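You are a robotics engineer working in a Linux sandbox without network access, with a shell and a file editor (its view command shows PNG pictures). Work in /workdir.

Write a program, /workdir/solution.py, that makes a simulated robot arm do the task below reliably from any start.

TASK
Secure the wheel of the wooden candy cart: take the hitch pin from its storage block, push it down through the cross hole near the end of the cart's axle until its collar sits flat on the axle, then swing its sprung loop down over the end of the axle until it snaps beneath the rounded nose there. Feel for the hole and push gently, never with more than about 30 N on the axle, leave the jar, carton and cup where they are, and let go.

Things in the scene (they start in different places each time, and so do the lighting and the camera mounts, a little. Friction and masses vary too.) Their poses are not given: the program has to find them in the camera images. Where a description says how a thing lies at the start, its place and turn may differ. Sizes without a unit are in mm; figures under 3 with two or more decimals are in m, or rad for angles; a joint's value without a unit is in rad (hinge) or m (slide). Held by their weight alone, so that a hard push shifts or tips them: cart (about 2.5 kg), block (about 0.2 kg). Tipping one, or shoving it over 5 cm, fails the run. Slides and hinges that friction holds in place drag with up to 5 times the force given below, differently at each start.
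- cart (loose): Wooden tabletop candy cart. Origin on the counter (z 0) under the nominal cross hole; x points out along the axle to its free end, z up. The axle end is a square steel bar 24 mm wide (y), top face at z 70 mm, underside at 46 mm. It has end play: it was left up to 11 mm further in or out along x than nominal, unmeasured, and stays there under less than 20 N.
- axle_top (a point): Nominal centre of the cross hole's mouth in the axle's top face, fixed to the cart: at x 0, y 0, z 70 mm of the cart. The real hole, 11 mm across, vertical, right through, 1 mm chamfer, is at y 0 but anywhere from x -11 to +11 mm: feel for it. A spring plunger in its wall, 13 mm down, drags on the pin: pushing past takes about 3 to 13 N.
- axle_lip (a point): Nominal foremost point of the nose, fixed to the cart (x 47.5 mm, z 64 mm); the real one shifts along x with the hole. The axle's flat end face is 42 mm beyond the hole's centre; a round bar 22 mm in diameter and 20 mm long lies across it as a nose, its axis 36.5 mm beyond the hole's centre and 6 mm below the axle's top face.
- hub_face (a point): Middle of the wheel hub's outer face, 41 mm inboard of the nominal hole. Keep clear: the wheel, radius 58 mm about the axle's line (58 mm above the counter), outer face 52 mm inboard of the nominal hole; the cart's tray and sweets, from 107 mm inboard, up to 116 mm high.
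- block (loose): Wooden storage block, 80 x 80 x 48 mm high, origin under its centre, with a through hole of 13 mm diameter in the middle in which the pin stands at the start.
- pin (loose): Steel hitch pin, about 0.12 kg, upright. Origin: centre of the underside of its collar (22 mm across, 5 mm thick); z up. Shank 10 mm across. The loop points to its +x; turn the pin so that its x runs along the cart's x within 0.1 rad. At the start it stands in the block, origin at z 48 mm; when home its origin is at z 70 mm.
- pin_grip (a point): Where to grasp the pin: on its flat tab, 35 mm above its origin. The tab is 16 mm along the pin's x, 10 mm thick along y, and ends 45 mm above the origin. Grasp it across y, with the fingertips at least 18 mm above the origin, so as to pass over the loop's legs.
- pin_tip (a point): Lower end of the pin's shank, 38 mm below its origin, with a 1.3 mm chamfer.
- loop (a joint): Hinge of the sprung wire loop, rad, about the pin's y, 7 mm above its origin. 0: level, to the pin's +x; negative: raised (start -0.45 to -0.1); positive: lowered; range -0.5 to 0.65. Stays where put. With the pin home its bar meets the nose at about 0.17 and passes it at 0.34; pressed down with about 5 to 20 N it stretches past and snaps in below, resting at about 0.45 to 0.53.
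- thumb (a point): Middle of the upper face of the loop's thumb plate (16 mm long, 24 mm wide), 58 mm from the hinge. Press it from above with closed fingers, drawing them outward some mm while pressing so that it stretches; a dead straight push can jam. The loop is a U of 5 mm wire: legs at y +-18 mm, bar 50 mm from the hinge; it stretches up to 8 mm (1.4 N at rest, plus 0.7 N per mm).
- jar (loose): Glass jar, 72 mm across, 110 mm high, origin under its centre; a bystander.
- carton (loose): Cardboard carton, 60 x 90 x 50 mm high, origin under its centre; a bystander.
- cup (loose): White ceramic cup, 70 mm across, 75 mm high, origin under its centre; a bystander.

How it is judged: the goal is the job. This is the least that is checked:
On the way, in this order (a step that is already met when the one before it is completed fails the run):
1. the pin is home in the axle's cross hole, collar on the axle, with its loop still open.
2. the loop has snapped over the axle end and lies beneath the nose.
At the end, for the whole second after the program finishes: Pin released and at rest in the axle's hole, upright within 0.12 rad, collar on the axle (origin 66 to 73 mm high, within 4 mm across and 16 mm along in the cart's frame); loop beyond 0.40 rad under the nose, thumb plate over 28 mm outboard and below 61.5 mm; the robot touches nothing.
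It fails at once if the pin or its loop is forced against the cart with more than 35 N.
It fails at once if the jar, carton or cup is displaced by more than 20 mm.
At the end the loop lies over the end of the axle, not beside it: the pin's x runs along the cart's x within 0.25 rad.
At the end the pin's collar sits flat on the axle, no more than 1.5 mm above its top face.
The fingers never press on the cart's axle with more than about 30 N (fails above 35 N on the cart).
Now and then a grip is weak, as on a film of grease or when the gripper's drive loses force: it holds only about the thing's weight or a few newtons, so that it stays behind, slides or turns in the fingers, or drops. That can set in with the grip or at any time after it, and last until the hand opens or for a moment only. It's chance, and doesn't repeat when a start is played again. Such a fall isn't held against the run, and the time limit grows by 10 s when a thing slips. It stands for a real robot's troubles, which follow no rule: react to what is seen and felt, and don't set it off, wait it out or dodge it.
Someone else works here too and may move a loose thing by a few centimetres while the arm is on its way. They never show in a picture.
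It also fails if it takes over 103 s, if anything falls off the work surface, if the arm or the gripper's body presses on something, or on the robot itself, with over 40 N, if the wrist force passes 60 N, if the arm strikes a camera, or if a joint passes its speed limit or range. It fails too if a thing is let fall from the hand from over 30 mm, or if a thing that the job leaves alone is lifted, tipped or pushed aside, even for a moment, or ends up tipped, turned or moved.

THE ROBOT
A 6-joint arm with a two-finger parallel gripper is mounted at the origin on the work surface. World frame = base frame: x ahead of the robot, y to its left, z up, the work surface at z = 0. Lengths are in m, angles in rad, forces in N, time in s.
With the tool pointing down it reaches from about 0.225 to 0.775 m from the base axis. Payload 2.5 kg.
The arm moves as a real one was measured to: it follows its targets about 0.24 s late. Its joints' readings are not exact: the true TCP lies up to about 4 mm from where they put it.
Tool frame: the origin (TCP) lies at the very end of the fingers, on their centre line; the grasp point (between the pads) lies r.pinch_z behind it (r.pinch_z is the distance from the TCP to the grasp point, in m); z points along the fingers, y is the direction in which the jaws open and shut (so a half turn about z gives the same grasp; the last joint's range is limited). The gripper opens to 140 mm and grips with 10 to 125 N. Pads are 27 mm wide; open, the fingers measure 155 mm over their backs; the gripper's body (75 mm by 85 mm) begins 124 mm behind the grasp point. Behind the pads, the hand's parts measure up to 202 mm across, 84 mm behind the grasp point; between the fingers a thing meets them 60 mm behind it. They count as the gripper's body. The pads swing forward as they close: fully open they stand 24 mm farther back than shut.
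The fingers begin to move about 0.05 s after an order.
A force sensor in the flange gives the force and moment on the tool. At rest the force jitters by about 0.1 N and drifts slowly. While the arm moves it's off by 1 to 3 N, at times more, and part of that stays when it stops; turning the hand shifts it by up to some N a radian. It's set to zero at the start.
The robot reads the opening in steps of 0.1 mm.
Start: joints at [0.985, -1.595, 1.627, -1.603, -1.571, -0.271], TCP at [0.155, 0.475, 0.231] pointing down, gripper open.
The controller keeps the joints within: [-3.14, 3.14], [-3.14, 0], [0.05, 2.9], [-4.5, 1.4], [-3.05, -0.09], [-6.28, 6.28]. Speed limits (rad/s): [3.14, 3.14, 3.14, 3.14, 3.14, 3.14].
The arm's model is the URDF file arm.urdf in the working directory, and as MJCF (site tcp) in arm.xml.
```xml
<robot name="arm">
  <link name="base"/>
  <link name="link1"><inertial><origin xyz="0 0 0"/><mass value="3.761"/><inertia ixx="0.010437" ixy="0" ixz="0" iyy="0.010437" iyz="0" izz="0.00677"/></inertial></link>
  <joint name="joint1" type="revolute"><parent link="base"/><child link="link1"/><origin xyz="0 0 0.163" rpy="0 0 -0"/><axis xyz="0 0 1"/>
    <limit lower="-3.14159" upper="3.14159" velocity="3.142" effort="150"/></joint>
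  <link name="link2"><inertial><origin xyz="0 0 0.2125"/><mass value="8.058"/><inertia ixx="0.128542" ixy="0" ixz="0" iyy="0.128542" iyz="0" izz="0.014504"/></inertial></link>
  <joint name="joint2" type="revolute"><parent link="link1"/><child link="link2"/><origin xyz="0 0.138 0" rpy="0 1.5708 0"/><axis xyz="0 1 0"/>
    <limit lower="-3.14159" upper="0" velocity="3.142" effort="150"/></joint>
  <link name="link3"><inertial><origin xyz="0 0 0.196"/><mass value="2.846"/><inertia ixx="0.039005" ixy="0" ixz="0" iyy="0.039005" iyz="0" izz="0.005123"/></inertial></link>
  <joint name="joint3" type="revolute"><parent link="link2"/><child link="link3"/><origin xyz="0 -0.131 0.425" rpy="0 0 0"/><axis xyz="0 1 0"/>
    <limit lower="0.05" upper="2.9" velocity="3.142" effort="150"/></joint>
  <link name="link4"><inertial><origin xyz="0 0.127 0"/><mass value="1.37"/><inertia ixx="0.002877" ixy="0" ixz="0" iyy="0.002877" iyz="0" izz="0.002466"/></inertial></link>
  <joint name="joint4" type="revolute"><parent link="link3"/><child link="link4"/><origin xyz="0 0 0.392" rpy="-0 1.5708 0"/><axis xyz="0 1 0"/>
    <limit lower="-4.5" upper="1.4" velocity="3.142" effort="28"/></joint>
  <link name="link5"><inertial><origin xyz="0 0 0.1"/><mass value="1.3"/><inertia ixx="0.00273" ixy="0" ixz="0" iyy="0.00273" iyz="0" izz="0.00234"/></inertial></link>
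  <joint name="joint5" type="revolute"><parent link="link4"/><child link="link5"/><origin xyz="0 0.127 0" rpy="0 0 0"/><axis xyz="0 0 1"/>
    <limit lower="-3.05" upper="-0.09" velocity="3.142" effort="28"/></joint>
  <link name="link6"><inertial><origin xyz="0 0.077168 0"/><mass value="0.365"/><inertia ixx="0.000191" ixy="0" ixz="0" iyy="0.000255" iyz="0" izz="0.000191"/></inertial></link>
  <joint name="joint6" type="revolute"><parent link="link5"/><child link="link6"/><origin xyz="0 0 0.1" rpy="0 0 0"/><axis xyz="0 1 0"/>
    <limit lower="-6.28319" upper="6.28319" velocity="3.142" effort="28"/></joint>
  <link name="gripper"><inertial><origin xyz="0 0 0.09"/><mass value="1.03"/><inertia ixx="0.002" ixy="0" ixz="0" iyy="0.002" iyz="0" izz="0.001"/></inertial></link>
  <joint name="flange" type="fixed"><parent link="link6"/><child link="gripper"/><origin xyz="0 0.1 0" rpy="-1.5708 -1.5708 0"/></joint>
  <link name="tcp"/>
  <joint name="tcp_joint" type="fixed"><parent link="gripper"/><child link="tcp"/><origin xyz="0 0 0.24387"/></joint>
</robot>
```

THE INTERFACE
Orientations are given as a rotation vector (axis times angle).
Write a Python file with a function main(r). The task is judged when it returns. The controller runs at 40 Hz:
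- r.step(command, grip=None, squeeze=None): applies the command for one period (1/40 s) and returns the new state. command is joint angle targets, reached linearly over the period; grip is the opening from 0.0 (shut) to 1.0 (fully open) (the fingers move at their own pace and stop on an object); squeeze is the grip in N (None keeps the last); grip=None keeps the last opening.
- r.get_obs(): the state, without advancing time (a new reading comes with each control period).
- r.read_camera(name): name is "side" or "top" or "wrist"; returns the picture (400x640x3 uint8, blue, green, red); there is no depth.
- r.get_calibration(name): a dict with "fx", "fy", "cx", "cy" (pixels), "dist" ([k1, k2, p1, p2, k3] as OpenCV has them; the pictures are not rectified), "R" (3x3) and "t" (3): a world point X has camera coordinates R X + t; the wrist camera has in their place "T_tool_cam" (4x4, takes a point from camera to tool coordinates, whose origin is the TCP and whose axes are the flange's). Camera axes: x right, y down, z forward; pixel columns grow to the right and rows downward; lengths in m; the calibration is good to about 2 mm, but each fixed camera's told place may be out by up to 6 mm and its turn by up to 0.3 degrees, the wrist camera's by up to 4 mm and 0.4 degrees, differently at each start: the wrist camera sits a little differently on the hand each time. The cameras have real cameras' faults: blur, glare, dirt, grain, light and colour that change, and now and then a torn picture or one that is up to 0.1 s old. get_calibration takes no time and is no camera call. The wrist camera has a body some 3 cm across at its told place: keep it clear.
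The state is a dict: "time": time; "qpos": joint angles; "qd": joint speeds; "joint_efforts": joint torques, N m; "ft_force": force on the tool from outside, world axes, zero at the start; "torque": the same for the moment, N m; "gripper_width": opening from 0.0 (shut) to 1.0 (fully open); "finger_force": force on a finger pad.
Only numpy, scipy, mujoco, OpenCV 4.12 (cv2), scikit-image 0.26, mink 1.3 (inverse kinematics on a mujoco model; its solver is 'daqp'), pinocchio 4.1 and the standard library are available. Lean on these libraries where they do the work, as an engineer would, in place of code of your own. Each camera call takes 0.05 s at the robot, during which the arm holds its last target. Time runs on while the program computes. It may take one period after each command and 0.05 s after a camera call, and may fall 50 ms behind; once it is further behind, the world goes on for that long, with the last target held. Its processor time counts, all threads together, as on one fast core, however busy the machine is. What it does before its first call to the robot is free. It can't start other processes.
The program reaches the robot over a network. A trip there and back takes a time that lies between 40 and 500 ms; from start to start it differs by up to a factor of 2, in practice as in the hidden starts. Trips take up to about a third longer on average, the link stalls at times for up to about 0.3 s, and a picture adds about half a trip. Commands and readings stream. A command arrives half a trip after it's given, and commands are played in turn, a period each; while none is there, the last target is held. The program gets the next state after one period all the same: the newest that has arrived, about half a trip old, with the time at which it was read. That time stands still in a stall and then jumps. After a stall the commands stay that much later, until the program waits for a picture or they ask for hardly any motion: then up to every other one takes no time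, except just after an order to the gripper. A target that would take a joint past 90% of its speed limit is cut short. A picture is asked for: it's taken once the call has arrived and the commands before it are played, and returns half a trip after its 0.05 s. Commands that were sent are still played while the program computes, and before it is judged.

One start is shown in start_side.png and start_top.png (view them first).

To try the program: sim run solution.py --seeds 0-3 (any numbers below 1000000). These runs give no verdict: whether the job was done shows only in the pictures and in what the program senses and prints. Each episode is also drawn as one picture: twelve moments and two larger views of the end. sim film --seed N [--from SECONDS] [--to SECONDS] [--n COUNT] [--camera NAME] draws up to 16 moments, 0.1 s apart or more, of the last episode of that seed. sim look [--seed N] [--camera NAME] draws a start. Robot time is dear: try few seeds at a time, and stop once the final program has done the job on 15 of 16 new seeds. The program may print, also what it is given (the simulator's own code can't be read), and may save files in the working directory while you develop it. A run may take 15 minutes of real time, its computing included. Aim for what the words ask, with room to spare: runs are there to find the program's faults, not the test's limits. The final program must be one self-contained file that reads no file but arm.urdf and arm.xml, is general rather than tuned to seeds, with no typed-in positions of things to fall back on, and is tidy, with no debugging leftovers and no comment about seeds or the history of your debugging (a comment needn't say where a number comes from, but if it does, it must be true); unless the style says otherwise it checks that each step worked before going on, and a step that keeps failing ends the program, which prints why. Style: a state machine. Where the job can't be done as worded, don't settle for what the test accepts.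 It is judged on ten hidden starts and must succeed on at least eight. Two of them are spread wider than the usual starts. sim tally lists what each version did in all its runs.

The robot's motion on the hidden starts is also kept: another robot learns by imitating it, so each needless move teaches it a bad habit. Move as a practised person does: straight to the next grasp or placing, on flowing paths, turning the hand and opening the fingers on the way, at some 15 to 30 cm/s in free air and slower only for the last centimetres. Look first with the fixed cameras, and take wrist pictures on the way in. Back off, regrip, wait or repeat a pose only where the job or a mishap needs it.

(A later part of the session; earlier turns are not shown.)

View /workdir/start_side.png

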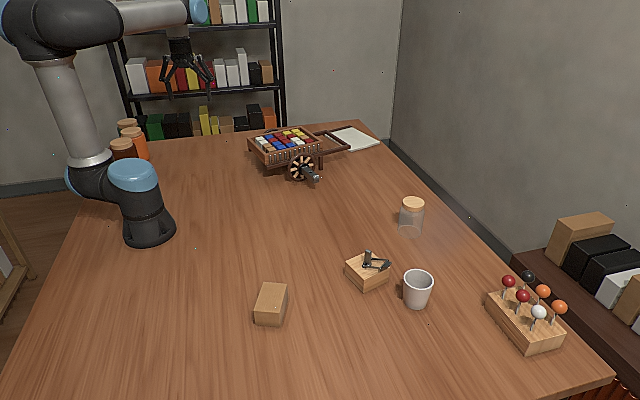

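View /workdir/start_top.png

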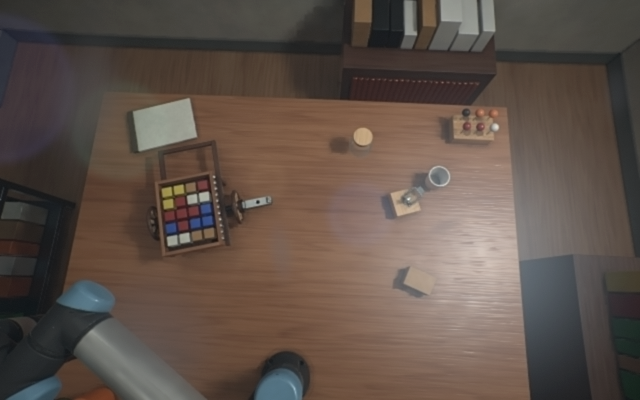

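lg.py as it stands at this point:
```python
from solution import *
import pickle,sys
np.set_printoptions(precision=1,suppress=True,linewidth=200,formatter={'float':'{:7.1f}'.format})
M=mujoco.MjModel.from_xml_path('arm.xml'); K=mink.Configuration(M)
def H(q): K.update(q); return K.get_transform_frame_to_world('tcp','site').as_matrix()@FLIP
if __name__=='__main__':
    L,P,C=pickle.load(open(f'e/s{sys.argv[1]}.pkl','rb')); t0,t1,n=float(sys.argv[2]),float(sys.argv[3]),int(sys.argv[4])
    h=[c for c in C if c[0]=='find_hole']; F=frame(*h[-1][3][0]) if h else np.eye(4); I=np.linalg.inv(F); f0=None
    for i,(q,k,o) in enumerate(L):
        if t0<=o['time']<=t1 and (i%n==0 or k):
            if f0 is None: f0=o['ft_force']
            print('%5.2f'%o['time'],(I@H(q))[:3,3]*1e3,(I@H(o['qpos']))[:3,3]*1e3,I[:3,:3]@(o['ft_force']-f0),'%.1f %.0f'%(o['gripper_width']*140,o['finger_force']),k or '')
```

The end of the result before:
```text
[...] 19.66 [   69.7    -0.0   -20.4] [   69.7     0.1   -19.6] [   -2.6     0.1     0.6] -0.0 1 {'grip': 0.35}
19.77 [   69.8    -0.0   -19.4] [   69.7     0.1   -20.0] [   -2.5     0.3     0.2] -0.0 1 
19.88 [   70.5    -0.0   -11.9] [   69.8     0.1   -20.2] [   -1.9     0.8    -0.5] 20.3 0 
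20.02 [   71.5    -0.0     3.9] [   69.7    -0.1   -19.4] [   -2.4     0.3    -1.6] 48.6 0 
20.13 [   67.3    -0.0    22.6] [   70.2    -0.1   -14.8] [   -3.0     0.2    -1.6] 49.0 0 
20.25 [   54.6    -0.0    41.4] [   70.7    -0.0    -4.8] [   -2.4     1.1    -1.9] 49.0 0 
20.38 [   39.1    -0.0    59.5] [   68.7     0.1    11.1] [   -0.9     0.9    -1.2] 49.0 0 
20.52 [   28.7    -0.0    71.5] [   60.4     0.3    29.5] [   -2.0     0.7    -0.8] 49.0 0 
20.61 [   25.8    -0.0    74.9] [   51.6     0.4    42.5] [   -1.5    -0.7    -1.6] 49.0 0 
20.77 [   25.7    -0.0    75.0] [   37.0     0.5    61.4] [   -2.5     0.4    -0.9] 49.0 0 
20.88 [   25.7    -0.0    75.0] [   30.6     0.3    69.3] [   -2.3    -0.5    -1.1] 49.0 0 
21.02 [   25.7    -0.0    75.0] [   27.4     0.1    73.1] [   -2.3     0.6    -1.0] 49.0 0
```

```bash
cd /workdir; python ov.py 0 1 2 3; python lg.py 0 14.3 22 4 | grep -v None
```

View /workdir/m.png

View /workdir/pics/film_34_2.png

```text
14.30 [   -0.2     0.4    29.7] [   -0.3     0.6    39.3] [    0.0     0.0     0.0] 7.3 50 
14.40 [   -0.2     0.4    27.2] [   -0.3     0.6    36.8] [    0.9    -0.0     0.4] 7.3 50 
14.51 [   -0.2     0.4    24.7] [   -0.3     0.6    34.1] [    0.5    -0.3     0.9] 7.3 50 
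14.60 [   -0.2     0.4    22.4] [   -0.3     0.6    31.8] [    0.6    -0.3     0.2] 7.3 50 
14.70 [   -0.2     0.4    21.4] [   -0.2     0.6    29.3] [    1.1    -0.3    -0.5] 7.3 50 
14.81 [   -0.2     0.4    21.2] [   -0.2     0.6    26.5] [    1.0     0.3     0.4] 7.3 50 
14.91 [   -0.2     0.4    21.2] [   -0.2     0.6    24.4] [    1.9    -0.5    -1.1] 7.3 50 
15.01 [   -0.2     0.4    21.2] [   -0.0     0.9    23.6] [    2.6    -8.4    22.3] 7.3 52 {'grip': 0.35}
15.11 [   -0.2     0.4    21.2] [    0.0     1.0    23.4] [    2.7   -11.7    31.0] 7.4 53 
15.21 [   -0.2     0.4    21.2] [   -0.1     0.9    22.8] [    1.9    -0.6    -3.1] 15.2 0 
15.28 [   -0.2     0.4    21.2] [   -0.2     0.5    21.6] [    1.4     0.1    -2.5] 33.9 0 {'grip': 0.35, 'squeeze': 50.0}
15.31 [   -0.2     0.4    21.3] [   -0.2     0.4    21.4] [    1.5    -0.1    -2.5] 40.2 0 
15.41 [   -0.2     0.4    24.5] [   -0.2     0.4    21.2] [    1.7     0.1    -2.2] 49.0 0 
15.51 [   -0.3     0.5    37.1] [   -0.2     0.4    21.2] [    1.6    -0.1    -2.4] 49.0 0 
15.61 [   -0.4     0.7    60.0] [   -0.2     0.4    21.5] [    1.6     0.1    -2.7] 49.0 0 
15.71 [   -0.6     0.8    86.9] [   -0.2     0.3    24.1] [    1.2     0.6    -2.9] 49.0 0 
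15.81 [   -0.7     0.9   108.6] [   -0.3     0.3    32.7] [    1.3    -0.1    -3.6] 49.0 0 
15.90 [   -0.8     1.0   119.5] [   -0.4     0.8    47.2] [    1.2     0.5    -4.1] 49.0 0 
16.01 [   -0.8     1.0   121.9] [   -0.5     1.5    69.9] [    1.3    -0.6    -1.8] 49.0 0 
16.10 [   -0.8     1.0   122.0] [   -0.6     1.9    89.0] [    1.6     0.7    -2.3] 49.0 0 
16.20 [   -0.8     1.0   122.0] [   -0.6     1.9   104.8] [    2.1    -0.1    -2.7] 49.0 0 
16.31 [   -0.8     1.0   122.0] [   -0.7     1.6   114.5] [    2.1    -0.1    -2.4] 49.0 0 
16.40 [   -0.8     1.0   122.0] [   -0.8     1.3   118.4] [    1.8    -0.7    -2.7] 49.0 0 
16.77 [   -0.8     1.0   122.0] [   -0.8     1.1   121.8] [    1.4    -0.1    -3.3] 49.0 0 
16.88 [   -0.8     1.0   119.7] [   -0.8     1.0   121.9] [    1.2     0.1    -3.3] 49.0 0 
16.98 [   -0.7     1.0   109.6] [   -0.8     1.0   122.0] [    1.2     0.3    -3.1] 49.0 0 
17.06 [   -0.5     0.9    92.8] [   -0.8     1.0   121.8] [    1.3     0.2    -2.8] 49.0 0 
17.18 [   -0.3     0.9    75.1] [   -0.8     1.1   119.0] [    1.2    -0.1    -1.9] 49.0 0 
17.28 [   -0.1     0.8    60.1] [   -0.7     1.2   110.9] [    1.2    -0.2    -2.1] 49.0 0 
17.38 [   -0.1     0.8    48.8] [   -0.5     1.3   100.3] [    1.7    -0.1    -3.0] 49.0 0 
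17.48 [   -0.1     0.8    38.8] [   -0.4     1.4    86.1] [    0.7     0.7    -3.6] 49.0 0 
17.58 [   -0.1     0.8    30.5] [   -0.2     1.3    70.6] [    1.0     0.1    -3.5] 49.0 0 
17.68 [   -0.1     0.8    26.8] [   -0.1     1.2    58.0] [    0.7    -1.0    -2.8] 49.0 0 
17.78 [   -0.1     0.8    26.3] [   -0.1     1.1    46.8] [    1.4    -0.3    -2.8] 49.0 0 
17.88 [   -0.1     0.8    26.3] [   -0.1     1.0    38.4] [    1.0     0.3    -3.6] 49.0 0 
17.98 [   -0.1     0.8    26.3] [   -0.1     0.9    31.9] [    1.0    -0.6    -2.9] 49.0 0 
18.01 [   -0.1     0.8    26.3] [   -0.1     0.8    30.9] [    1.2    -0.2    -3.0] 49.0 0 {'grip': 0.0}
18.06 [   -0.1     0.8    26.3] [   -0.1     0.9    29.5] [    1.3     0.0    -2.9] 49.0 0 
18.17 [   -0.1     0.8    26.3] [   -0.1     0.8    27.6] [    1.2     0.1    -2.9] 49.0 0 
18.27 [   -0.1     0.8    26.3] [   -0.1     0.8    26.8] [    1.4    -0.1    -2.8] 24.6 0 
18.38 [   -0.1     0.8    26.0] [   -0.1     0.8    26.7] [    1.5    -3.9     5.0] 7.1 50 
18.48 [   -0.1     0.8    25.5] [   -0.1     0.8    26.7] [    1.7    -4.1     5.6] 7.1 51 
18.58 [   -0.1     0.7    25.3] [   -0.1     0.8    26.7] [    1.8    -4.4     6.2] 7.1 51 
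18.66 [   -0.1     0.7    25.3] [   -0.1     0.8    26.7] [    1.7    -4.6     6.8] 7.1 51 
18.73 [   -0.1     0.6    25.3] [   -0.1     0.8    26.6] [    1.6    -6.0    10.3] 7.1 51 {'grip': 0.14}
18.78 [   -0.1     0.6    25.6] [   -0.1     0.9    26.6] [    1.5    -7.1    13.4] 7.1 51 
18.87 [   -0.1     0.6    27.1] [   -0.1     0.9    26.5] [    1.7    -8.1    16.5] 7.1 52 
19.66 [   64.0     0.8    29.9] [   23.3     0.9    32.2] [    0.1    -0.5    -2.7] 19.6 0 {'grip': 0.0}
20.37 [   64.9     0.8     5.9] [   64.8     1.0    14.2] [    3.1    -0.3    -0.9] -0.0 1 
20.48 [   64.9     0.8     5.9] [   65.0     1.0    10.3] [    2.3     0.0    -1.3] -0.0 1 
20.58 [   64.9     0.8     5.9] [   65.0     1.0     7.9] [    2.2     0.4    -0.9] -0.0 1 
20.68 [   64.9     0.8     5.3] [   65.0     1.0     6.9] [    2.1     0.4    -1.2] -0.0 1 
20.78 [   64.9     0.8     4.6] [   65.0     1.0     6.4] [    2.1    -0.0    -0.9] -0.0 1 
20.88 [   64.9     0.8     4.2] [   65.0     1.0     6.2] [    2.2     0.3    -0.7] -0.0 1 
20.98 [   64.9     0.8     3.8] [   65.0     1.0     5.7] [    2.1     0.2    -1.0] -0.0 1 
21.07 [   64.9     0.8     3.4] [   65.0     1.0     5.2] [    2.0     0.3    -1.0] -0.0 1 
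21.17 [   64.9     0.8     2.9] [   65.0     1.0     4.8] [    1.9     0.1    -0.7] -0.0 1 
21.28 [   65.0     0.8     2.4] [   65.0     1.0     4.2] [    1.5    -0.0    -0.7] -0.0 1 
21.35 [   65.2     0.8     1.9] [   65.0     1.0     4.0] [    1.9    -0.1    -0.7] -0.0 1 
21.48 [   65.3     0.8     1.5] [   65.0     1.0     3.4] [    1.5    -0.1    -0.7] -0.0 1 
21.57 [   65.4     0.8     1.0] [   65.0     1.0     2.9] [    1.1     0.1    -0.9] -0.0 1 
21.68 [   65.6     0.8     0.6] [   65.1     1.0     2.4] [    0.8     0.1    -1.1] -0.0 1 
21.78 [   65.7     0.8     0.1] [   65.2     1.0     2.0] [    0.8     0.3    -0.8] -0.0 1 
21.87 [   65.8     0.8    -0.3] [   65.3     1.0     1.6] [    0.9     0.2    -0.5] -0.0 1 
21.98 [   66.0     0.8    -0.8] [   65.4     1.0     1.1] [    0.6    -0.0    -0.6] -0.0 1
```

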